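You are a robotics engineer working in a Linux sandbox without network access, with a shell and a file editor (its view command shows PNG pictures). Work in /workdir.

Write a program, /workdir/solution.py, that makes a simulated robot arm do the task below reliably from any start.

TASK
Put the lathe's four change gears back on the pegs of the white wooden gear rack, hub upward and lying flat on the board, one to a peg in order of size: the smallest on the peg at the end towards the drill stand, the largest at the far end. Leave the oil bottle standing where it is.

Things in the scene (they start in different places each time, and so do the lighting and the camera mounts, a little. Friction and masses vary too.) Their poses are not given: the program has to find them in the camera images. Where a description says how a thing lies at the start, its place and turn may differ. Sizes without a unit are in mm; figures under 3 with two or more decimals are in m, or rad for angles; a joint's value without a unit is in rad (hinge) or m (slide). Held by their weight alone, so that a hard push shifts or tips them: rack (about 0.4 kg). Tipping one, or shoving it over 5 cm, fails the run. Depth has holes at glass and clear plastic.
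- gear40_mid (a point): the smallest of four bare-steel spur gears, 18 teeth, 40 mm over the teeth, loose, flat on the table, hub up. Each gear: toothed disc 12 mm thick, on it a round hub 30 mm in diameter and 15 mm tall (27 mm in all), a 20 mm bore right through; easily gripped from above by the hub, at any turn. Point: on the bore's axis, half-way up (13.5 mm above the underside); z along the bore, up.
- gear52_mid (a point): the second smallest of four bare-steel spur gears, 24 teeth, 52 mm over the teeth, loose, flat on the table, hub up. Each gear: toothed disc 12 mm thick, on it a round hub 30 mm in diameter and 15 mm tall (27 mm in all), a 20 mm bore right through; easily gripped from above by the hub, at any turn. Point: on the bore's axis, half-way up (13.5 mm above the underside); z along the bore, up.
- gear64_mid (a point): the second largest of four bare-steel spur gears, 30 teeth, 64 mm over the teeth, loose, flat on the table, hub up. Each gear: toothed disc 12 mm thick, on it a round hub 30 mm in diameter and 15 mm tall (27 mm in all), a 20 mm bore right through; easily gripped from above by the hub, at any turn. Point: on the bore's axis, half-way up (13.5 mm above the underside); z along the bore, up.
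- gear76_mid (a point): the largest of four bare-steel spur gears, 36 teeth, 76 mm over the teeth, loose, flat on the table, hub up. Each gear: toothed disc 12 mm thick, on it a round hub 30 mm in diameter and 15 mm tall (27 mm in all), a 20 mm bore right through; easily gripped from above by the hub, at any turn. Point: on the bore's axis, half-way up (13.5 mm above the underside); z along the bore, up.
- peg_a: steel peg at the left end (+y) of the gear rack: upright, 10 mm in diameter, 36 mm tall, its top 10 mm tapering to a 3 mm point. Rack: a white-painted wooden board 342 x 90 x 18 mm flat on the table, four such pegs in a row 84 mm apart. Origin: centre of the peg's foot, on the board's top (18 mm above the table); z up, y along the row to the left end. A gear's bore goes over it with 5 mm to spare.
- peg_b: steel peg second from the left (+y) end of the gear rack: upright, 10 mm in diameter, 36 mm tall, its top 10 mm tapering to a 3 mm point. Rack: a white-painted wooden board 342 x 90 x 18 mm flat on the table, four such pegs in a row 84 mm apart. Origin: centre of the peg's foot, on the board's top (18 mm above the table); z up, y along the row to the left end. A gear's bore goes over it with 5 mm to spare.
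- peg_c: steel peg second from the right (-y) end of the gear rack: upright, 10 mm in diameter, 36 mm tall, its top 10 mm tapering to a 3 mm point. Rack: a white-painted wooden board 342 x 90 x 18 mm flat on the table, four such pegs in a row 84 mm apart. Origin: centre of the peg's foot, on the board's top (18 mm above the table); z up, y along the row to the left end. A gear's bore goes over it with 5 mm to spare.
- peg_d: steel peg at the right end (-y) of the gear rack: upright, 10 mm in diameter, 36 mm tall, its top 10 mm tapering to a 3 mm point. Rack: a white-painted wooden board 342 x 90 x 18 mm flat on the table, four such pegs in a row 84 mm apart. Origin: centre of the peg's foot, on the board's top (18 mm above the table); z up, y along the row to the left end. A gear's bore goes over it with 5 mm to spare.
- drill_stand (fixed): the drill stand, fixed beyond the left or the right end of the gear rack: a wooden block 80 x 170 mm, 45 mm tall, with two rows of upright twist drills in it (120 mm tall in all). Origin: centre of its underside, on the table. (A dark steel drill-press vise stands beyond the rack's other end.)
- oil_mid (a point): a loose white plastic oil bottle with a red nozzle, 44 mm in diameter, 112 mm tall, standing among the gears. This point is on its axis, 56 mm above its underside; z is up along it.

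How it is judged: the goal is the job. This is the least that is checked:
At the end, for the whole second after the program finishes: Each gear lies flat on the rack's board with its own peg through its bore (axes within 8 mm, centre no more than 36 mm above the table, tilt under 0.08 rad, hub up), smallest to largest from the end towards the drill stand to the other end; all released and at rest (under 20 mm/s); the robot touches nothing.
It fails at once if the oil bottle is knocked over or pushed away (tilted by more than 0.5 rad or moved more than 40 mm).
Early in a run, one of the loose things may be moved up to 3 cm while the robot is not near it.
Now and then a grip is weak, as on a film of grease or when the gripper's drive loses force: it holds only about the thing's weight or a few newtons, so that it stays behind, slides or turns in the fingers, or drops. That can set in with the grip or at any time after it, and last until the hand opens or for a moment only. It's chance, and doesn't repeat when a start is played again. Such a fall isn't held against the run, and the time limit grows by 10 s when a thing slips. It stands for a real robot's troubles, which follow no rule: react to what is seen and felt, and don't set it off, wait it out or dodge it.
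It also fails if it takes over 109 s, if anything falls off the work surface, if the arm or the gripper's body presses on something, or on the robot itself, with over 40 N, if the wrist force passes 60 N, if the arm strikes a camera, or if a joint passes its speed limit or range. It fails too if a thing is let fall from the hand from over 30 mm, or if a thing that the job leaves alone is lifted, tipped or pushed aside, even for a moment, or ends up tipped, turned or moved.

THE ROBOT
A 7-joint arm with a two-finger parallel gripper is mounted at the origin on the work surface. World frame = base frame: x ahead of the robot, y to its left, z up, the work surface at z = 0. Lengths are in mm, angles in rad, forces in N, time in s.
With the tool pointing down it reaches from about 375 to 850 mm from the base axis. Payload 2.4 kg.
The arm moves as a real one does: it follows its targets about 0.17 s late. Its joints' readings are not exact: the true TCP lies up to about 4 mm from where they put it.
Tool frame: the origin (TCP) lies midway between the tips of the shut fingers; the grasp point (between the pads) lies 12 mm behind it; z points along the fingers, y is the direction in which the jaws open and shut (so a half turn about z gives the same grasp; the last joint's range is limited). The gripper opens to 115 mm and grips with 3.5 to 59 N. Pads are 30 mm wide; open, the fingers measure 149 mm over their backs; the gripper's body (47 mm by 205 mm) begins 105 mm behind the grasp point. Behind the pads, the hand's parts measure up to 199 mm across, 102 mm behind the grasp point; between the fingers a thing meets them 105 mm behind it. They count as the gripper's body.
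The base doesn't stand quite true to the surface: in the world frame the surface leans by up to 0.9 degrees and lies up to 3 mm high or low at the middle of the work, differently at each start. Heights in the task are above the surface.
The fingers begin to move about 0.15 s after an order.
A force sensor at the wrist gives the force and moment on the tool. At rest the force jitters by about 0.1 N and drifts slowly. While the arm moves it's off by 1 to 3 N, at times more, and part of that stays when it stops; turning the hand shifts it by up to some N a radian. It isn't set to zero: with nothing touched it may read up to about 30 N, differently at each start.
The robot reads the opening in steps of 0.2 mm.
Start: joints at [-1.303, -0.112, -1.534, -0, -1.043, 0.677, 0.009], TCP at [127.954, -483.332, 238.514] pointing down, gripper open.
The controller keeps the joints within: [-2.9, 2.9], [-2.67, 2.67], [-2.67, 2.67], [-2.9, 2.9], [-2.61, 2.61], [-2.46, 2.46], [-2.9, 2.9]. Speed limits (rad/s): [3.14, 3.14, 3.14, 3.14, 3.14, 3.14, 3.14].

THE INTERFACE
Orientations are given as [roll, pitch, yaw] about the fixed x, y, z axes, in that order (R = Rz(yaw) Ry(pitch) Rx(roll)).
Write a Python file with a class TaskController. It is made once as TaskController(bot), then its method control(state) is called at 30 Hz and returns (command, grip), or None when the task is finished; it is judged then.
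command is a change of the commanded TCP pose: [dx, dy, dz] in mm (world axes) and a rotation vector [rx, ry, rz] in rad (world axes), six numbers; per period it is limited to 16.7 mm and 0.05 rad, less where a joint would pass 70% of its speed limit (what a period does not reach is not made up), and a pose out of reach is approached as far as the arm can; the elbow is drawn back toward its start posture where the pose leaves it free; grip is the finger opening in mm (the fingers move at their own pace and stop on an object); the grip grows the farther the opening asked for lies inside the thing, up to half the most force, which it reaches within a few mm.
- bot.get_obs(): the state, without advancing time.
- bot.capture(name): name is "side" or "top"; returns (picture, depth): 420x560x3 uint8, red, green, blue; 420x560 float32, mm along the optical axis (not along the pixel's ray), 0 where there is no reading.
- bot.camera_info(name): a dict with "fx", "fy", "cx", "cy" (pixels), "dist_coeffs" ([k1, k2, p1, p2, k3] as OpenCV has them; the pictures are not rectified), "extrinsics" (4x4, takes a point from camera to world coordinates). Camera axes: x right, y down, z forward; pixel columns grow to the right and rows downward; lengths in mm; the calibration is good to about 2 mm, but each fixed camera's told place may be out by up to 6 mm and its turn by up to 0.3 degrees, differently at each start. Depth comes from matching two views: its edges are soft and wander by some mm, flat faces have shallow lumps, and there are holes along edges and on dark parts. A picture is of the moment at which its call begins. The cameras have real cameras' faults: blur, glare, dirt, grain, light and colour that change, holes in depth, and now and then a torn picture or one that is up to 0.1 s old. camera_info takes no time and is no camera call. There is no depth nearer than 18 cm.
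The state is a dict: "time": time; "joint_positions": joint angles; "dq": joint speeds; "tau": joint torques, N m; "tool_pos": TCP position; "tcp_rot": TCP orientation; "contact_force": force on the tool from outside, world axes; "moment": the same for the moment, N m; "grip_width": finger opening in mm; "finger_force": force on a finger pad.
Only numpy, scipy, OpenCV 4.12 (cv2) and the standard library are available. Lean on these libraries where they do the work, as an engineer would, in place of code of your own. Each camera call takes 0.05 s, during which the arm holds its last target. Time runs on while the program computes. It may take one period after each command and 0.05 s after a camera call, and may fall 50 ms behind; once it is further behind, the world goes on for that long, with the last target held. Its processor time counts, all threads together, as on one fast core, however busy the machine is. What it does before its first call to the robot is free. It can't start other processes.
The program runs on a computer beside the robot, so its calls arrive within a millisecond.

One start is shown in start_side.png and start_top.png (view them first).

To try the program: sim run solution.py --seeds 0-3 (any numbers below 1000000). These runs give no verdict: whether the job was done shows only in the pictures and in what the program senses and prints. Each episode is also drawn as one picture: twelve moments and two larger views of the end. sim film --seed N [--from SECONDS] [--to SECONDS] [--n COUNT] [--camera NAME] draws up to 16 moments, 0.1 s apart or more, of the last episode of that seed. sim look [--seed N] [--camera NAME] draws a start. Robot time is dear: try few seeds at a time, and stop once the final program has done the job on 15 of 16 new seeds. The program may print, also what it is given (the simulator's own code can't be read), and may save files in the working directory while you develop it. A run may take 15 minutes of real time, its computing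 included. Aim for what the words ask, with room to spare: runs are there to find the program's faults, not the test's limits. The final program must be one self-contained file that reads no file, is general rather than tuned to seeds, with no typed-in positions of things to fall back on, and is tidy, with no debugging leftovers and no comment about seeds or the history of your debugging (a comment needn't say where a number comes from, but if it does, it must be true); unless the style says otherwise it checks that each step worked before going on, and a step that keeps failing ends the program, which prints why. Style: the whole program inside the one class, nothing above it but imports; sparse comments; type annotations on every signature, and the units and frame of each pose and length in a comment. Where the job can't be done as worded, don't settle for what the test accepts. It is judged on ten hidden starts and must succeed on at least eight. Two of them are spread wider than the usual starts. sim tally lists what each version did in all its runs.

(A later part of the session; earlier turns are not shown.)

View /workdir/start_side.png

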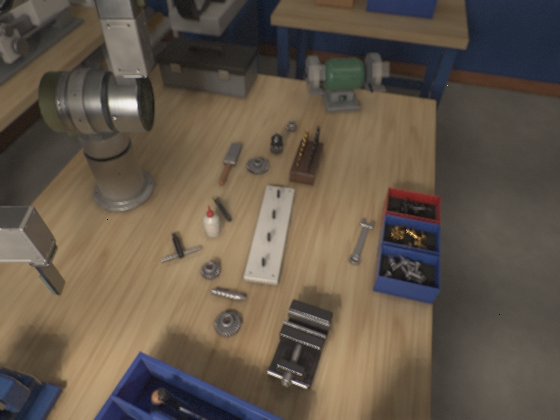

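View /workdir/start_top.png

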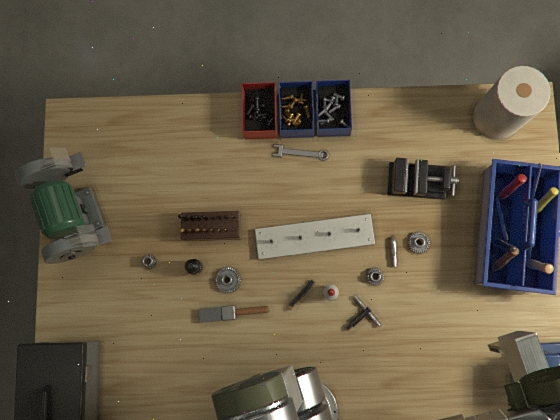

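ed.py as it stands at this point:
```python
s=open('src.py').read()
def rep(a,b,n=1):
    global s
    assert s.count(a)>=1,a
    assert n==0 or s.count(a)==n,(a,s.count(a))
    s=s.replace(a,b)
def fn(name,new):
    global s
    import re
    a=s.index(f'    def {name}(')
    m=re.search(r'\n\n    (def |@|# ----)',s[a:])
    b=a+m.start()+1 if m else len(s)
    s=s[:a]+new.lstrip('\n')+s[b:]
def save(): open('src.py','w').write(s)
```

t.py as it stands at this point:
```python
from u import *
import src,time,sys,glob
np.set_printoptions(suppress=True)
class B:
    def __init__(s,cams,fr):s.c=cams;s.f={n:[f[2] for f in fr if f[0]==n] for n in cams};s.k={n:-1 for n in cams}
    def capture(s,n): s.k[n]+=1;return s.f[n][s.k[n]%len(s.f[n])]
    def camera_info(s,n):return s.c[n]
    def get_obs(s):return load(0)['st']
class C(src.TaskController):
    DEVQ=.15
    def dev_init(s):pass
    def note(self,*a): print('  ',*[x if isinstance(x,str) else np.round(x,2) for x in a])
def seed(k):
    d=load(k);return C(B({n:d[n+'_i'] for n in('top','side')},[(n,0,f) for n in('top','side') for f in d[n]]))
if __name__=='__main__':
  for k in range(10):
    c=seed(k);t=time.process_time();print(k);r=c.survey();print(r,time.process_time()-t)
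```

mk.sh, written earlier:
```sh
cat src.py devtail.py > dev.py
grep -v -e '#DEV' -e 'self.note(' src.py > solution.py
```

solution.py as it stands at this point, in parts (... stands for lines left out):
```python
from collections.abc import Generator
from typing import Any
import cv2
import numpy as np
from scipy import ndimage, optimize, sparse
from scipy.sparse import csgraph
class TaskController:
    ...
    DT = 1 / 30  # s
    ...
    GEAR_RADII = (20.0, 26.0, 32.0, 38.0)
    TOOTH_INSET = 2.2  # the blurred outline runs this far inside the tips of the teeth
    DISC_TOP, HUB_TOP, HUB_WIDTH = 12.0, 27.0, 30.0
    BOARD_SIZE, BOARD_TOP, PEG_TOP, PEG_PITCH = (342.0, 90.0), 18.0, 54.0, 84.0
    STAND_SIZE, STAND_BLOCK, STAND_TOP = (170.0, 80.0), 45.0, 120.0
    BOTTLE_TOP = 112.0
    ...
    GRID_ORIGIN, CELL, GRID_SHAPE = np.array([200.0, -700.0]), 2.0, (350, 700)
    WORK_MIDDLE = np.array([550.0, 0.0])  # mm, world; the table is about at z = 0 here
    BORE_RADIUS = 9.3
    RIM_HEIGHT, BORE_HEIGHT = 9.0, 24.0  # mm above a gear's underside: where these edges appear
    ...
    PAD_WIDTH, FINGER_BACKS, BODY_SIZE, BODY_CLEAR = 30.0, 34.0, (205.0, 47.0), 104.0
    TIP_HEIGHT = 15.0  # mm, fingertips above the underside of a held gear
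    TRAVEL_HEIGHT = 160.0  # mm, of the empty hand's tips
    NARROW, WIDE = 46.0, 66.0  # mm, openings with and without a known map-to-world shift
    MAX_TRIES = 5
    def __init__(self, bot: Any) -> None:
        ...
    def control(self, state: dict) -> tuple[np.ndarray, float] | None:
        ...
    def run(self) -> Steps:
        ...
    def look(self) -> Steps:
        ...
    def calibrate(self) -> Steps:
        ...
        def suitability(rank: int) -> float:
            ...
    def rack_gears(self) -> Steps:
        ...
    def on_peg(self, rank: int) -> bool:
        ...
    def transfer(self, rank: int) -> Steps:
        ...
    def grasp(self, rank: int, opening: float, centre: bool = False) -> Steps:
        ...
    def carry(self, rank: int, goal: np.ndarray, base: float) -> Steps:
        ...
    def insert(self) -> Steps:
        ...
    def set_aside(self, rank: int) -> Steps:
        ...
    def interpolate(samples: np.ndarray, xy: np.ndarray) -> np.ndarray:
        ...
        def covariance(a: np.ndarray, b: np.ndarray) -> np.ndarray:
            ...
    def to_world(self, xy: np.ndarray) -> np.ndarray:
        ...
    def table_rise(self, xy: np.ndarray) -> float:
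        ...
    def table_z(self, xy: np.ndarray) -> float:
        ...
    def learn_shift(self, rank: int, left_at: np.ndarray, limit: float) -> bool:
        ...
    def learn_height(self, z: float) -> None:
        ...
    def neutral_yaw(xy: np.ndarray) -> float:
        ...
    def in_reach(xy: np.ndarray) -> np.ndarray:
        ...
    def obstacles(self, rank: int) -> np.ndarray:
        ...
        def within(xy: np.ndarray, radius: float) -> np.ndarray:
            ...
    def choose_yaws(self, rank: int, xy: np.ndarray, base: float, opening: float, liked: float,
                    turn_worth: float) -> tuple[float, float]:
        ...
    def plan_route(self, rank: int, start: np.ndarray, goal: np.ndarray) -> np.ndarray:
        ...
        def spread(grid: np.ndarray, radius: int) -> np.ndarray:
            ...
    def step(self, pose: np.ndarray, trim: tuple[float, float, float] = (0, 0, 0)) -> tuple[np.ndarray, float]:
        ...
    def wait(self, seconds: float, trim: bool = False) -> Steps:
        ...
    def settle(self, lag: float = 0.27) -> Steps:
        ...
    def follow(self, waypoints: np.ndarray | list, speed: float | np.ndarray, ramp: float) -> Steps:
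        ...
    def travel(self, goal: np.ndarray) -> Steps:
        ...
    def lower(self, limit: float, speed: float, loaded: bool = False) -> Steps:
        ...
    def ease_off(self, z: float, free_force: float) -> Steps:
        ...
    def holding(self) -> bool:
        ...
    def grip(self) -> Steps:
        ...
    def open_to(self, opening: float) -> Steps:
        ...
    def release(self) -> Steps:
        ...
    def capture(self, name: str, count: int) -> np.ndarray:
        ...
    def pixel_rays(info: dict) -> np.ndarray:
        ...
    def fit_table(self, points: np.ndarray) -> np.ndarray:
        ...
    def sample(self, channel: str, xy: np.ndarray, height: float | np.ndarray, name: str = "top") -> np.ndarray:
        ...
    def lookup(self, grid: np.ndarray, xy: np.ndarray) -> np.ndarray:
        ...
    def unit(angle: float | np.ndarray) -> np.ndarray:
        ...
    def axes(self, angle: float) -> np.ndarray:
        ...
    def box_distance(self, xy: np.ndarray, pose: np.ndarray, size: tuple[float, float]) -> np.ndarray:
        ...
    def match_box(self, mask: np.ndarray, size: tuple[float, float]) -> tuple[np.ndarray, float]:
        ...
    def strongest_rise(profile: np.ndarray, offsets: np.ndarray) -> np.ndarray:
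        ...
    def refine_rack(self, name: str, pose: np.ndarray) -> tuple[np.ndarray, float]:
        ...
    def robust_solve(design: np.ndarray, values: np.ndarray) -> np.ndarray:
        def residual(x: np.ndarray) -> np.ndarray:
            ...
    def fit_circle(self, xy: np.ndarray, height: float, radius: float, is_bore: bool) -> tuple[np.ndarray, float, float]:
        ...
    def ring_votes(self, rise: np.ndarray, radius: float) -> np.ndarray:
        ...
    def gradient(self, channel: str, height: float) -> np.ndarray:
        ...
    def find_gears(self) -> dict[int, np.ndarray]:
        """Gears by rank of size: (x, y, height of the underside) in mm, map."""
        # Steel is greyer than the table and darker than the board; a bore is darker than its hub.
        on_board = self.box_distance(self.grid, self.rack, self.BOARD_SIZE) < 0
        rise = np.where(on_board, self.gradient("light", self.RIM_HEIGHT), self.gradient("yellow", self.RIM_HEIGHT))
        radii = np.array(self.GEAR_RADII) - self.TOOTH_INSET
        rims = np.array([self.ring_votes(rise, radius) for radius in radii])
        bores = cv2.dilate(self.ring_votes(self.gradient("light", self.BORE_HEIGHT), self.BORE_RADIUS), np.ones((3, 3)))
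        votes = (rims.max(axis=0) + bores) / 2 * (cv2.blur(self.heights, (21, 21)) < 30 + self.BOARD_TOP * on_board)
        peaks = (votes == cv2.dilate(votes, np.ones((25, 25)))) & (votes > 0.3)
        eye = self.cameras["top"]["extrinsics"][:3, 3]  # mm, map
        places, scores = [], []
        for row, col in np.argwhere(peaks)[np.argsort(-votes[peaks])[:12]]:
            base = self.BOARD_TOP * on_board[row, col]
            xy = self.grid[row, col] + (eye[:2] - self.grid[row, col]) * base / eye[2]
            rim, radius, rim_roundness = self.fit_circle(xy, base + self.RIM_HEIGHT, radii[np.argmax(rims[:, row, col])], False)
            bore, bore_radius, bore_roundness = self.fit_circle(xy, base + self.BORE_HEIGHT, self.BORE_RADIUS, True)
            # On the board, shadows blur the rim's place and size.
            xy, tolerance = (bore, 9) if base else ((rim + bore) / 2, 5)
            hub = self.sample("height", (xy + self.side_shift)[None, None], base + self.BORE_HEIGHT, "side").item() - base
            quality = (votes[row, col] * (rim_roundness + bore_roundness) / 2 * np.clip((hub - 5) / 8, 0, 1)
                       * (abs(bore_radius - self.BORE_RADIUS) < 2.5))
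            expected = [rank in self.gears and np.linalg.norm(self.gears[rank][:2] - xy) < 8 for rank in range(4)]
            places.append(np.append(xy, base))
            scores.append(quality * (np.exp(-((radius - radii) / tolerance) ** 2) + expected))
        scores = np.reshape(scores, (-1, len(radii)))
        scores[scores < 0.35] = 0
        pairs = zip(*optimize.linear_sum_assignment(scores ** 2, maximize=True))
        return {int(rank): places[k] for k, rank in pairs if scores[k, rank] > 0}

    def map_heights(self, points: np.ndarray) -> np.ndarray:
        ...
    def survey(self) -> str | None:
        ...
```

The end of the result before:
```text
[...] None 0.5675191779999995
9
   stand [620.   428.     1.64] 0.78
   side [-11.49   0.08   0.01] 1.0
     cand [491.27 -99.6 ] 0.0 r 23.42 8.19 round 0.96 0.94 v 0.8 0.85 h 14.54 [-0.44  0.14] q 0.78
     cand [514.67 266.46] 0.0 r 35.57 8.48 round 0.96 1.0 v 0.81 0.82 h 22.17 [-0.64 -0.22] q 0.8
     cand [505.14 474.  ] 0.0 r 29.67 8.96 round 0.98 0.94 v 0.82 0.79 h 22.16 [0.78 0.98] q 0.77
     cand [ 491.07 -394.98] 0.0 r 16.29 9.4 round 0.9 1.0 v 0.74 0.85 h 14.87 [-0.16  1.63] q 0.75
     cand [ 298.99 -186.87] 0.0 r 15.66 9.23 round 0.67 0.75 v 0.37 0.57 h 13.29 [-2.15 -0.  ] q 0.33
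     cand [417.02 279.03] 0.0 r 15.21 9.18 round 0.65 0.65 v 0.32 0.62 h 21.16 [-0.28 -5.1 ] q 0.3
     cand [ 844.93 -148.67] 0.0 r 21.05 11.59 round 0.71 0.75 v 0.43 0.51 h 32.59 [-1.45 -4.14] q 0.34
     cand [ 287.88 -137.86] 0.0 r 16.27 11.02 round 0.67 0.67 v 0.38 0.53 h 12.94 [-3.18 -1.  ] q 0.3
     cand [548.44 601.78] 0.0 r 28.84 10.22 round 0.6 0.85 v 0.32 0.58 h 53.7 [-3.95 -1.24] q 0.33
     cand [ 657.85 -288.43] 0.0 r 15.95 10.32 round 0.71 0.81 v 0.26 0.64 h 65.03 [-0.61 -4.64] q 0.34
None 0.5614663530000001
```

```bash
cd /workdir; python3 - <<'E'
from ed import *
rep('''            hub = self.sample("height", (xy + self.side_shift)[None, None], base + self.BORE_HEIGHT, "side").item() - base
            quality = (votes[row, col] * (rim_roundness + bore_roundness) / 2 * np.clip((hub - 5) / 8, 0, 1)
                       * (abs(bore_radius - self.BORE_RADIUS) < 2.5))
''','''            ring = xy + self.side_shift + 12 * self.unit(np.arange(12) * np.pi / 6)
            hub = self.sample("height", ring[None], base + self.HUB_TOP, "side").mean() - base
            quality = votes[row, col] * (rim_roundness + bore_roundness) / 2 * np.interp(hub, (5, 11), (0, 1))
''')
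rep('''        votes = (rims.max(axis=0) + bores) / 2 * (cv2.blur(self.heights, (21, 21)) < 30 + self.BOARD_TOP * on_board)
''','''        low = cv2.dilate(self.heights, np.ones((15, 15))) < 45 + self.BOARD_TOP * on_board
        votes = low * (rims.max(axis=0) + bores) / 2
''')
save()
E
sh mk.sh; python3 t.py | grep cand | sed 's/.*cand//' | awk '{print $NF, $0}' | sort -n | tail -55 | cut -c1-130; sim run dev.py --seeds 1-4 | grep -v -e yaws
```

```text
0.3  [850.4  144.55] 0.0 r 18.94 9.94 round 0.62 0.71 v 0.26 0.64 h 50.98 [ 2.35 -0.54] q 0.3
0.31  [ 496.73 -610.55] 0.0 r 23.05 8.04 round 0.62 0.71 v 0.49 0.45 h 51.5 [-0.52  4.87] q 0.31
0.31  [548.82 603.36] 0.0 r 27.83 10.15 round 0.56 0.83 v 0.35 0.54 h 57.98 [-4.48 -4.56] q 0.31
0.32  [ 865.3  -152.45] 0.0 r 15.93 10.96 round 0.65 0.77 v 0.39 0.52 h 43.22 [ 0.88 -2.22] q 0.32
0.32  [595.12 590.92] 0.0 r 16.21 12.2 round 0.67 0.81 v 0.47 0.39 h 63.47 [ 0.03 -1.35] q 0.32
0.32  [823.79 -40.06] 0.0 r 30.54 9.55 round 0.5 0.77 v 0.38 0.64 h 54.21 [-1.49  1.52] q 0.32
0.33  [637.98 605.26] 0.0 r 17.92 11.39 round 0.77 0.75 v 0.59 0.28 h 65.6 [-4.59  4.46] q 0.33
0.34  [ 844.93 -148.67] 0.0 r 21.05 11.59 round 0.71 0.75 v 0.43 0.51 h 34.81 [-1.45 -4.14] q 0.34
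0.34  [ 845.9  -149.71] 0.0 r 20.69 11.78 round 0.67 0.79 v 0.36 0.56 h 38.65 [-0.48 -3.15] q 0.34
0.34  [822.62 -38.35] 0.0 r 25.92 9.54 round 0.69 0.67 v 0.39 0.61 h 54.52 [ 1.98 -5.14] q 0.34
0.35  [ 497.94 -582.4 ] 0.0 r 19.84 7.62 round 0.54 0.75 v 0.49 0.58 h 16.68 [1.12 0.32] q 0.35
0.35  [ 542.27 -549.07] 0.0 r 18.24 8.89 round 0.62 0.65 v 0.49 0.61 h 26.74 [ 2.21 -2.76] q 0.35
0.36  [ 561.15 -603.86] 0.0 r 19.08 7.62 round 0.65 0.71 v 0.45 0.62 h 97.73 [-2.    1.68] q 0.36
0.36  [ 834.27 -151.87] 0.0 r 20.51 10.94 round 0.75 0.77 v 0.4 0.56 h 37.29 [ 4.33 -4.67] q 0.36
0.38  [ 830.71 -157.69] 0.0 r 17.32 7.9 round 0.6 0.92 v 0.38 0.63 h 39.05 [ 0.75 -4.44] q 0.38
0.67  [497.07 274.03] 0.0 r 36.9 9.8 round 1.0 0.98 v 0.7 0.64 h 18.26 [ 0.19 -0.38] q 0.67
0.69  [ 468.67 -349.73] 0.0 r 35.88 9.31 round 0.83 0.85 v 0.8 0.83 h 17.24 [ 0.42 -1.33] q 0.69
0.71  [532.78 177.26] 0.0 r 16.31 8.6 round 0.9 0.9 v 0.77 0.81 h 16.16 [-2.35 -2.23] q 0.71
0.73  [ 497.64 -353.01] 0.0 r 17.99 8.8 round 1.0 0.79 v 0.85 0.79 h 17.17 [-1.53  0.42] q 0.73
0.73  [ 506.36 -252.84] 0.0 r 16.35 9.31 round 0.98 0.9 v 0.76 0.8 h 17.25 [-0.78  1.12] q 0.73
0.73  [348.33 331.67] 0.0 r 22.65 8.43 round 1.0 0.81 v 0.78 0.83 h 14.79 [-1.55  0.28] q 0.73
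0.73  [584.51 341.95] 0.0 r 17.99 9.59 round 0.85 1.0 v 0.74 0.83 h 15.8 [-0.23  0.09] q 0.73
0.75  [ 491.07 -394.98] 0.0 r 16.29 9.4 round 0.9 1.0 v 0.74 0.85 h 17.07 [-0.16  1.63] q 0.75
0.76  [338.69 273.9 ] 0.0 r 35.8 8.07 round 0.88 1.0 v 0.77 0.85 h 15.23 [-1.07 -1.54] q 0.76
0.76  [419.22 357.99] 0.0 r 36.38 6.99 round 1.0 0.9 v 0.87 0.74 h 18.19 [-1.16 -2.21] q 0.76
0.77  [410.98 381.05] 0.0 r 18.37 9.0 round 0.96 0.94 v 0.82 0.8 h 12.99 [ 0.14 -0.91] q 0.77
0.77  [505.14 474.  ] 0.0 r 29.67 8.96 round 0.98 0.94 v 0.82 0.79 h 19.39 [0.78 0.98] q 0.77
0.78  [ 486.64 -242.75] 0.0 r 16.21 9.22 round 0.94 1.0 v 0.77 0.85 h 15.68 [-0.29  1.72] q 0.78
0.78  [491.27 -99.6 ] 0.0 r 23.42 8.19 round 0.96 0.94 v 0.8 0.85 h 13.26 [-0.44  0.14] q 0.78
0.79  [ 530.74 -253.44] 0.0 r 30.65 9.26 round 1.0 0.92 v 0.82 0.84 h 16.48 [ 0.43 -0.82] q 0.79
0.79  [ 622.04 -320.28] 0.0 r 29.68 9.37 round 1.0 0.92 v 0.79 0.85 h 18.76 [ 0.65 -0.64] q 0.79
0.8  [ 483.52 -378.81] 0.0 r 35.86 9.22 round 1.0 1.0 v 0.83 0.77 h 18.06 [ 0.26 -0.36] q 0.8
0.8  [402.62 136.35] 0.0 r 23.5 8.5 round 0.94 1.0 v 0.8 0.86 h 17.74 [-0.69 -0.4 ] q 0.8
0.8  [490.13  81.18] 0.0 r 16.66 8.52 round 1.0 1.0 v 0.81 0.8 h 15.98 [-1.72 -0.34] q 0.8
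0.8  [495.48 468.89] 0.0 r 23.01 9.2 round 1.0 1.0 v 0.82 0.78 h 13.15 [-0.1   1.18] q 0.8
0.8  [509.06 402.2 ] 0.0 r 30.06 9.67 round 1.0 1.0 v 0.83 0.77 h 16.07 [ 1.16 -0.16] q 0.8
0.8  [514.67 266.46] 0.0 r 35.57 8.48 round 0.96 1.0 v 0.81 0.82 h 18.48 [-0.64 -0.22] q 0.8
0.81  [ 341.6 -252.3] 0.0 r 35.97 8.36 round 0.94 0.98 v 0.82 0.87 h 17.75 [-0.37 -1.09] q 0.81
0.81  [ 423.86 -143.27] 0.0 r 35.65 8.66 round 0.94 1.0 v 0.79 0.88 h 17.8 [-0.54 -1.24] q 0.81
0.81  [ 483.86 -305.9 ] 0.0 r 23.59 9.1 round 0.94 1.0 v 0.82 0.85 h 16.34 [ 0.73 -1.92] q 0.81
0.81  [ 502.2  -352.94] 0.0 r 29.52 9.17 round 0.98 1.0 v 0.8 0.85 h 18.51 [-0.14 -1.92] q 0.81
0.81  [442.41 270.95] 0.0 r 23.05 7.55 round 1.0 1.0 v 0.77 0.85 h 17.11 [-0.98 -0.51] q 0.81
0.81  [515.7  302.21] 0.0 r 18.21 8.67 round 1.0 0.94 v 0.83 0.84 h 13.13 [-0.51 -1.1 ] q 0.81
0.82  [ 441.14 -233.78] 0.0 r 29.48 9.03 round 0.98 1.0 v 0.82 0.83 h 14.48 [-0.92  0.3 ] q 0.82
0.82  [ 475.35 -166.28] 0.0 r 17.13 7.92 round 0.92 1.0 v 0.81 0.9 h 14.8 [-1.17  2.02] q 0.82
0.82  [ 589.27 -386.76] 0.0 r 23.56 9.41 round 0.98 1.0 v 0.81 0.85 h 16.69 [ 0.53 -1.14] q 0.82
0.83  [ 466.54 -230.24] 0.0 r 30.2 8.44 round 0.96 1.0 v 0.82 0.86 h 17.01 [ 0.42 -0.77] q 0.83
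0.83  [424.6   -3.99] 0.0 r 23.0 9.24 round 0.98 1.0 v 0.87 0.81 h 15.2 [-1.8  -0.53] q 0.83
0.83  [427.82 228.27] 0.0 r 24.49 8.45 round 0.98 1.0 v 0.83 0.85 h 16.61 [-0.58 -0.71] q 0.83
0.84  [ 413.68 -116.85] 0.0 r 36.62 8.73 round 1.0 0.94 v 0.83 0.89 h 16.55 [ 0.4  -1.07] q 0.84
0.84  [ 487.46 -326.03] 0.0 r 30.13 9.53 round 0.98 1.0 v 0.82 0.87 h 16.87 [-0.29 -0.95] q 0.84
0.84  [412.2  181.26] 0.0 r 36.68 8.42 round 1.0 1.0 v 0.81 0.87 h 18.51 [ 0.04 -0.69] q 0.84
0.84  [438.54 236.55] 0.0 r 24.39 8.48 round 1.0 1.0 v 0.83 0.84 h 12.77 [-0.12  0.13] q 0.84
0.84  [487.23 282.64] 0.0 r 30.67 9.06 round 0.98 1.0 v 0.82 0.87 h 17.13 [ 0.52 -0.07] q 0.84
0.85  [401.47 204.81] 0.0 r 30.15 8.34 round 1.0 1.0 v 0.87 0.83 h 19.25 [-0.9  -1.36] q 0.85
seed 1: stopped at 74.66 s: the program stopped with an error, or used up its computing time (74.66 s, 1.32 s of it while the program computed)
  peaks (forces smoothed over 0.04 s; joint_speed as a share of its limit): {'wrist_N': 16.16, 'joint_speed': 0.45}
  printed:
    Traceback (most recent call last):
      File "/workdir/dev.py", line 668, in control
        if r is None: pickle.dump((me.cameras,me.frames,me.log),open(f'/workdir/data/run{me.key}.pkl','wb'))
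                      ~~~~~~~~~~~^^^^^^^^^^^^^^^^^^^^^^^^^^^^^^^^^^^^^^^^^^^^^^^^^^^^^^^^^^^^^^^^^^^^^^^^^^^
    OSError: [Errno 27] File too large
    key 328627
    0.1 rack [649.17  44.95   1.97] 1.0
    0.1 stand [668.   362.     1.51] 0.75
    0.1 side [  7.06 -14.34  -0.01] 0.94
    0.1 found 0:[490.1  81.1   0. ] 1:[495.4 468.9   0. ] 2:[ 441.1 -233.8    0. ] 3:[ 483.5 -378.9    0. ]
    0.1 grasp 2 [ 444.64 -240.98] 0.0 1.87 3.44
    4.7 grip 28.3 29.5 [ 0.41 -0.23  0.34]
    5.6 disc 11.07
    8.7 grip 28.3 29.5 [ 0.7  -0.17  3.85]
    11.1 rack [649.16  44.96   1.97] 1.0
    11.1 found 0:[481.6  63.3   0. ] 1:[495.5 468.8   0. ] 2:[ 437.1 -228.1    0. ] 3:[ 483.5 -378.9    0. ]
    11.1 shift [ 437.13 -228.11] [  8.22 -13.03] err [ 4.69 -5.87]
    11.1 grasp 2 [ 445.31 -241.1 ] 0.0 1.88 3.45
    15.1 grip 28.3 29.5 [0.12 0.06 0.4 ]
    16.1 disc 11.97
    18.9 grip 28.3 29.5 [ 0.27 -0.35  3.5 ]
    18.9 carry 31 25.0 69.0 69.0 -0.03
    23.5 insert 3.06 [ 1.33 -0.43]
    26.4 rack [649.17  44.97   1.97] 1.0
    26.4 found 0:[481.6  63.2   0. ] 1:[495.4 468.9   0. ] 2:[665.4   2.8  18. ] 3:[ 483.5 -378.8    0. ]
    26.4 PLACED 2 [ 0.1  -3.36]
    26.4 shift [665.44   2.85] [  9.36 -10.  ] err [1.23 2.92]
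    26.4 grasp 3 [ 491.74 -391.56] 0.0 1.69 3.26
    30.1 grip 28.46 29.5 [-0.14 -0.22 -0.38]
    31.0 disc 12.31
    33.8 grip 28.3 29.5 [-0.23  0.41  3.46]
    33.8 carry 41 25.0 69.0 69.0 0.04
    38.7 insert 3.1 [ 1.29 -0.89]
    41.5 rack [649.16  44.95   1.97] 1.0
    41.5 found 0:[481.6  63.2   0. ] 1:[495.4 468.9   0. ] 2:[665.4   2.9  18. ] 3:[698.5 -72.8  18. ]
    41.5 PLACED 3 [ 0.8  -1.42]
    41.5 shift [698.46 -72.76] [  9.56 -10.19] err [0.5  0.55]
    41.5 grasp 0 [490.54  52.22] 0.0 3.66 3.66
    46.0 grip 28.3 29.5 [ 0.15  0.22 -0.31]
    46.9 disc 9.72
    48.2 grip 28.46 29.5 [0.63 0.54 2.99]
    48.2 carry 17 127.0 127.0 69.0 0.0
    52.9 insert 3.13 [ 0.81 -0.28]
    56.0 rack [649.16  44.9    1.97] 1.0
    56.0 found 0:[600.2 158.   18. ] 1:[495.5 468.9   0. ] 2:[665.3   2.9  18. ] 3:[698.3 -72.8  18. ]
    56.0 PLACED 0 [-0.43 -3.16]
    56.0 shift [600.22 158.03] [10.57 -7.18] err [1.25 2.94]
    56.0 grasp 1 [506.07 462.32] 0.0 3.9 5.47
    61.4 grip 28.46 29.49 [ 0.06 -0.4  -0.33]
    62.3 disc 12.4
    65.1 grip 28.3 29.5 [-0.55 -0.43  3.72]
    65.1 carry 63 25.0 69.0 69.0 -0.23
    70.6 insert 4.49 [ 0.7  -0.98]
    74.3 rack [649.12  44.95   1.97] 1.0
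    74.3 found 0:[600.2 158.   18. ] 1:[634.9  82.4  18. ] 2:[665.4   2.9  18. ] 3:[698.3 -72.7  18. ]
    74.3 PLACED 1 [ 2.01 -1.26]
    74.3 shift [634.95  82.45] [ 8.64 -8.62] err [-1.26  0.25]
    All four gears are on their pegs.
seed 2: stopped at 79.39 s: the program stopped with an error, or used up its computing time (79.39 s, 1.32 s of it while the program computed)
  peaks (forces smoothed over 0.04 s; joint_speed as a share of its limit): {'wrist_N': 18.21, 'joint_speed': 0.45}
  printed:
    Traceback (most recent call last):
      File "/workdir/dev.py", line 668, in control
        if r is None: pickle.dump((me.cameras,me.frames,me.log),open(f'/workdir/data/run{me.key}.pkl','wb'))
                      ~~~~~~~~~~~^^^^^^^^^^^^^^^^^^^^^^^^^^^^^^^^^^^^^^^^^^^^^^^^^^^^^^^^^^^^^^^^^^^^^^^^^^^
    OSError: [Errno 27] File too large
    key 316842
    0.1 rack [540.99   1.66   1.21] 1.0
    0.1 stand [644.   392.     1.37] 0.78
    0.1 side [-1.75  1.2   0.01] 0.89
    0.1 found 0:[ 506.4 -252.8    0. ] 1:[442.5 270.9   0. ] 2:[ 502.2 -352.8    0. ] 3:[338.6 273.9   0. ]
    0.1 grasp 3 [337.73 274.46] 0.0 3.04 4.61
    5.9 grip 27.67 29.31 [0.39 0.44 4.39]
    7.1 disc 11.77
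    9.6 grip 28.62 29.49 [0.2  0.28 4.61]
    12.9 rack [540.99   1.7    1.22] 1.0
    12.9 found 0:[ 506.3 -252.8    0. ] 1:[451.8 298.3   0. ] 2:[ 502.2 -353.     0. ] 3:[344.7 272.5   0. ]
    12.9 shift [344.66 272.48] [-6.73  2.25] err [-5.85  1.66]
    12.9 grasp 3 [337.98 274.72] 0.0 3.03 4.6
    18.2 grip 28.78 29.5 [-0.09  0.32  0.61]
    19.1 disc 12.01
    21.9 grip 28.78 29.5 [0.34 0.02 3.31]
    21.9 carry 92 25.0 69.0 69.0 0.02
    28.4 insert 2.73 [ 0.25 -0.38]
    31.6 rack [540.97   1.7    1.21] 1.0
    31.6 found 0:[ 506.3 -252.8    0. ] 1:[452.2 298.2   0. ] 2:[ 502.2 -353.1    0. ] 3:[ 494.6 -115.1   18. ]
    31.6 PLACED 3 [-2.42  1.3 ]
    31.6 shift [ 494.65 -115.1 ] [-3.86  0.52] err [ 2.72 -1.69]
    31.6 grasp 1 [445.93 300.16] 0.0 2.94 4.51
    36.7 grip 28.94 29.49 [-0.    0.17 -0.3 ]
    37.6 disc 10.87
    40.4 grip 28.94 29.5 [0.34 0.46 3.46]
    40.4 carry 34 25.0 69.0 69.0 0.01
    45.1 insert 3.22 [0.13 0.59]
    48.2 rack [540.99   1.64   1.21] 0.99
    48.2 found 0:[ 506.3 -252.7    0. ] 1:[554.6  40.9  18. ] 2:[ 502.3 -352.9    0. ] 3:[ 494.8 -115.    18. ]
    48.2 PLACED 1 [-1.01 -0.08]
    48.2 shift [554.62  40.92] [-3.75  1.86] err [1.11 0.74]
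    48.2 grasp 0 [ 502.88 -252.11] 0.0 1.89 3.46
    52.0 grip 28.62 29.5 [ 0.    0.41 -0.64]
    52.9 disc 10.08
    55.7 grip 28.46 29.5 [-0.6  -0.74  3.28]
    55.7 carry 50 25.0 69.0 69.0 0.01
    61.0 insert 1.56 [0.61 0.12]
    64.0 rack [541.     1.68   1.21] 1.0
    64.0 found 0:[584.6 120.7  18. ] 1:[554.6  40.9  18. ] 2:[ 502.3 -352.9    0. ] 3:[ 494.8 -115.1   18. ]
    64.0 PLACED 0 [-0.29  0.89]
    64.0 shift [584.64 120.66] [-3.62  0.94] err [ 0.9  -0.81]
    64.0 grasp 2 [ 498.88 -352.46] 0.0 1.74 3.31
    67.7 grip 28.62 29.5 [-0.33  0.17 -0.42]
    68.5 disc 13.66
    71.3 grip 28.46 29.5 [-0.86  0.71  2.73]
    71.3 carry 43 25.0 69.0 69.0 0.02
    76.4 insert 2.39 [0.21 0.13]
    79.0 rack [540.96   1.64   1.21] 1.0
    79.0 found 0:[584.8 120.7  18. ] 1:[554.8  40.9  18. ] 2:[527.1 -37.1  18. ] 3:[ 494.8 -115.    18. ]
    79.0 PLACED 2 [0.75 0.58]
    79.0 shift [527.07 -37.15] [-4.39  0.67] err [-0.51 -0.41]
    All four gears are on their pegs.
seed 3: stopped at 72.43 s: the program stopped with an error, or used up its computing time (72.43 s, 1.33 s of it while the program computed)
  peaks (forces smoothed over 0.04 s; joint_speed as a share of its limit): {'wrist_N': 20.41, 'joint_speed': 0.45}
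  printed:
    Traceback (most recent call last):
      File "/workdir/dev.py", line 668, in control
        if r is None: pickle.dump((me.cameras,me.frames,me.log),open(f'/workdir/data/run{me.key}.pkl','wb'))
                      ~~~~~~~~~~~^^^^^^^^^^^^^^^^^^^^^^^^^^^^^^^^^^^^^^^^^^^^^^^^^^^^^^^^^^^^^^^^^^^^^^^^^^^
    OSError: [Errno 27] File too large
    key 310974
    0.1 rack [484.19   1.     1.63] 1.0
    0.1 stand [542.   410.     1.57] 0.78
    0.1 side [ 1.01  9.52 -0.  ] 0.87
    0.1 found 0:[411.1 381.    0. ] 1:[438.5 236.5   0. ] 2:[ 487.5 -326.1    0. ] 3:[ 341.6 -252.3    0. ]
    0.1 grasp 3 [ 342.15 -247.56] 0.0 1.72 3.29
    4.5 grip 27.67 29.49 [0.61 0.18 0.62]
    5.6 disc 8.73
    8.6 grip 28.3 29.5 [ 0.03 -0.85  3.21]
    10.9 rack [484.18   0.98   1.63] 1.0
    10.9 found 0:[391.  381.6   0. ] 1:[438.5 236.5   0. ] 2:[ 487.5 -326.1    0. ] 3:[ 341.4 -252.2    0. ]
    10.9 shift [ 341.44 -252.21] [0.74 3.8 ] err [ 0.24 -0.96]
    10.9 grasp 3 [ 342.18 -248.41] 0.0 1.72 3.29
    14.7 grip 28.3 29.49 [ 0.35 -0.11  0.42]
    15.6 disc 12.02
    18.3 grip 28.3 29.5 [ 0.59 -0.12  3.23]
    18.3 carry 20 25.0 69.0 69.0 -0.0
    22.4 insert 3.51 [0.22 0.34]
    24.8 rack [484.17   0.99   1.63] 1.0
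    24.8 found 0:[391.1 381.7   0. ] 1:[438.5 236.6   0. ] 2:[ 487.5 -326.     0. ] 3:[ 490.1 -126.1   18. ]
    24.8 PLACED 3 [-1.77 -1.36]
    24.8 shift [ 490.13 -126.13] [2.72 5.5 ] err [1.98 1.7 ]
    24.8 grasp 2 [ 489.12 -321.46] 0.0 1.77 3.34
    28.6 grip 28.62 29.49 [ 0.17  0.07 -0.42]
    29.5 disc 11.43
    32.3 grip 28.46 29.5 [-0.23  0.2   3.33]
    32.3 carry 45 25.0 69.0 69.0 0.11
    37.3 insert 4.39 [0.09 0.08]
    39.9 rack [484.15   0.99   1.63] 1.0
    39.9 found 0:[391.1 381.6   0. ] 1:[438.5 236.6   0. ] 2:[486.4 -41.9  18. ] 3:[ 490.3 -126.3   18. ]
    39.9 PLACED 2 [-0.34 -0.96]
    39.9 shift [486.38 -41.89] [2.74 6.18] err [0.45 1.04]
    39.9 grasp 1 [441.47 242.9 ] 0.0 2.98 4.55
    44.7 grip 28.46 29.5 [ 0.16  0.1  -0.57]
    45.5 disc 13.08
    48.3 grip 28.3 29.47 [-0.04  0.08  3.02]
    48.3 carry 26 33.0 69.0 69.0 -0.01
    52.6 insert 2.7 [0.17 0.67]
    55.7 rack [484.13   0.98   1.63] 1.0
    55.7 found 0:[391.1 381.7   0. ] 1:[482.2  42.6  18. ] 2:[486.4 -41.9  18. ] 3:[ 490.2 -126.2   18. ]
    55.7 PLACED 1 [ 0.6 -0.3]
    55.7 shift [482.16  42.6 ] [2.33 6.94] err [-0.41  0.98]
    55.7 grasp 0 [393.67 389.1 ] 0.0 2.48 4.05
    61.0 grip 28.46 29.49 [-0.3   0.06 -0.53]
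    61.9 disc 11.29
    64.7 grip 28.3 29.5 [-0.02 -0.28  3.36]
    64.7 carry 34 25.0 69.0 69.0 0.01
    69.1 insert 2.62 [0.48 0.09]
    72.0 rack [484.15   0.94   1.63] 1.0
    72.0 found 0:[477.  126.3  18. ] 1:[482.1  42.6  18. ] 2:[486.4 -42.   18. ] 3:[ 490.2 -126.2   18. ]
    72.0 PLACED 0 [ 0.57 -0.36]
    72.0 shift [476.99 126.35] [2.55 7.31] err [-0.11  0.48]
    All four gears are on their pegs.
seed 4: stopped at 74.27 s: the program stopped with an error, or used up its computing time (74.27 s, 1.4 s of it while the program computed)
  peaks (forces smoothed over 0.04 s; joint_speed as a share of its limit): {'wrist_N': 14.17, 'joint_speed': 0.45}
  printed:
    Traceback (most recent call last):
      File "/workdir/dev.py", line 668, in control
        if r is None: pickle.dump((me.cameras,me.frames,me.log),open(f'/workdir/data/run{me.key}.pkl','wb'))
                      ~~~~~~~~~~~^^^^^^^^^^^^^^^^^^^^^^^^^^^^^^^^^^^^^^^^^^^^^^^^^^^^^^^^^^^^^^^^^^^^^^^^^^^
    OSError: [Errno 27] File too large
    key 324162
    0.1 rack [583.62 -40.22   1.15] 1.0
    0.1 stand [686.   320.     1.51] 0.81
    0.1 side [ 0.44 -0.94  0.01] 0.9
    0.1 found 0:[ 486.6 -242.7    0. ] 1:[402.6 136.3   0. ] 2:[509.1 402.1   0. ] 3:[ 468.8 -349.7    0. ]
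    0.1 grasp 3 [ 468.97 -350.19] 0.0 1.72 3.29
    4.8 grip 28.14 29.5 [0.16 0.03 5.33]
    5.9 disc 13.74
    9.0 grip 28.94 29.5 [ 0.27 -0.59  2.95]
    11.3 rack [583.63 -40.22   1.15] 1.0
    11.3 found 0:[ 477.7 -226.9    0. ] 1:[402.7 136.3   0. ] 2:[509.2 402.1   0. ] 3:[ 460.4 -350.7    0. ]
    11.3 shift [ 460.42 -350.67] [ 8.83 -0.11] err [8.61 0.36]
    11.3 grasp 3 [ 469.19 -350.78] 0.0 1.71 3.28
    15.2 grip 28.94 29.5 [0.09 0.1  0.09]
    16.0 disc 11.97
    18.8 grip 28.78 29.5 [-0.03  0.28  3.29]
    18.8 carry 26 25.0 69.0 69.0 -0.03
    23.0 insert 3.33 [ 0.98 -0.91]
    25.4 rack [583.61 -40.25   1.15] 1.0
    25.4 found 0:[ 477.7 -226.8    0. ] 1:[402.7 136.3   0. ] 2:[509.1 402.1   0. ] 3:[ 533.3 -157.5   18. ]
    25.4 PLACED 3 [ 1.23 -2.22]
    25.4 shift [ 533.31 -157.46] [8.48 1.24] err [-0.25  1.36]
    25.4 grasp 0 [ 486.34 -226.14] 0.0 3.88 3.88
    29.8 grip 29.1 29.5 [-0.04  0.   -0.37]
    30.8 disc 10.35
    32.0 grip 29.26 29.5 [0.41 0.08 2.8 ]
    32.0 carry 58 33.0 69.0 69.0 0.04
    37.5 insert 3.5 [1.33 0.22]
    40.5 rack [583.64 -40.21   1.15] 1.0
    40.5 found 0:[638.2  71.8  18. ] 1:[402.8 136.4   0. ] 2:[509.1 402.2   0. ] 3:[ 533.3 -157.4   18. ]
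    40.5 PLACED 0 [ 3.05 -2.99]
    40.5 shift [638.24  71.77] [6.54 4.54] err [-1.77  3.18]
    40.5 grasp 1 [409.89 139.8 ] 0.0 2.68 4.25
    45.1 grip 28.46 29.5 [ 0.03 -0.08 -0.12]
    45.9 disc 13.03
    48.7 grip 28.3 29.5 [-0.05  0.37  3.49]
    48.7 carry 33 25.0 69.0 69.0 0.06
    53.2 insert 3.86 [1.43 0.68]
    56.2 rack [583.63 -40.22   1.15] 1.0
    56.2 found 0:[638.1  71.9  18. ] 1:[602.7  -1.4  18. ] 2:[509.1 402.1   0. ] 3:[ 533.5 -157.5   18. ]
    56.2 PLACED 1 [1.93 0.52]
    56.2 shift [602.73  -1.37] [6.86 3.28] err [-0.47  0.16]
    56.2 grasp 2 [515.1  407.01] 0.0 3.02 4.6
    61.5 grip 28.3 29.5 [-0.44  0.05 -0.27]
    62.4 disc 11.89
    65.2 grip 28.3 29.5 [-0.21 -0.91  3.39]
    65.2 carry 62 25.0 69.0 69.0 -0.02
    70.7 insert 4.27 [1.03 0.54]
    73.9 rack [583.61 -40.17   1.15] 1.0
    73.9 found 0:[638.3  71.9  18. ] 1:[602.7  -1.4  18. ] 2:[567.2 -77.7  18. ] 3:[ 533.3 -157.4   18. ]
    73.9 PLACED 2 [0.72 0.78]
    73.9 shift [567.15 -77.72] [7.9  2.17] err [ 0.34 -0.31]
    All four gears are on their pegs.
seed 1 drawn, picture: /workdir/pics/film_17_1.png
seed 2 drawn, picture: /workdir/pics/film_17_2.png
seed 3 drawn, picture: /workdir/pics/film_17_3.png
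seed 4 drawn, picture: /workdir/pics/film_17_4.png
4 run
```

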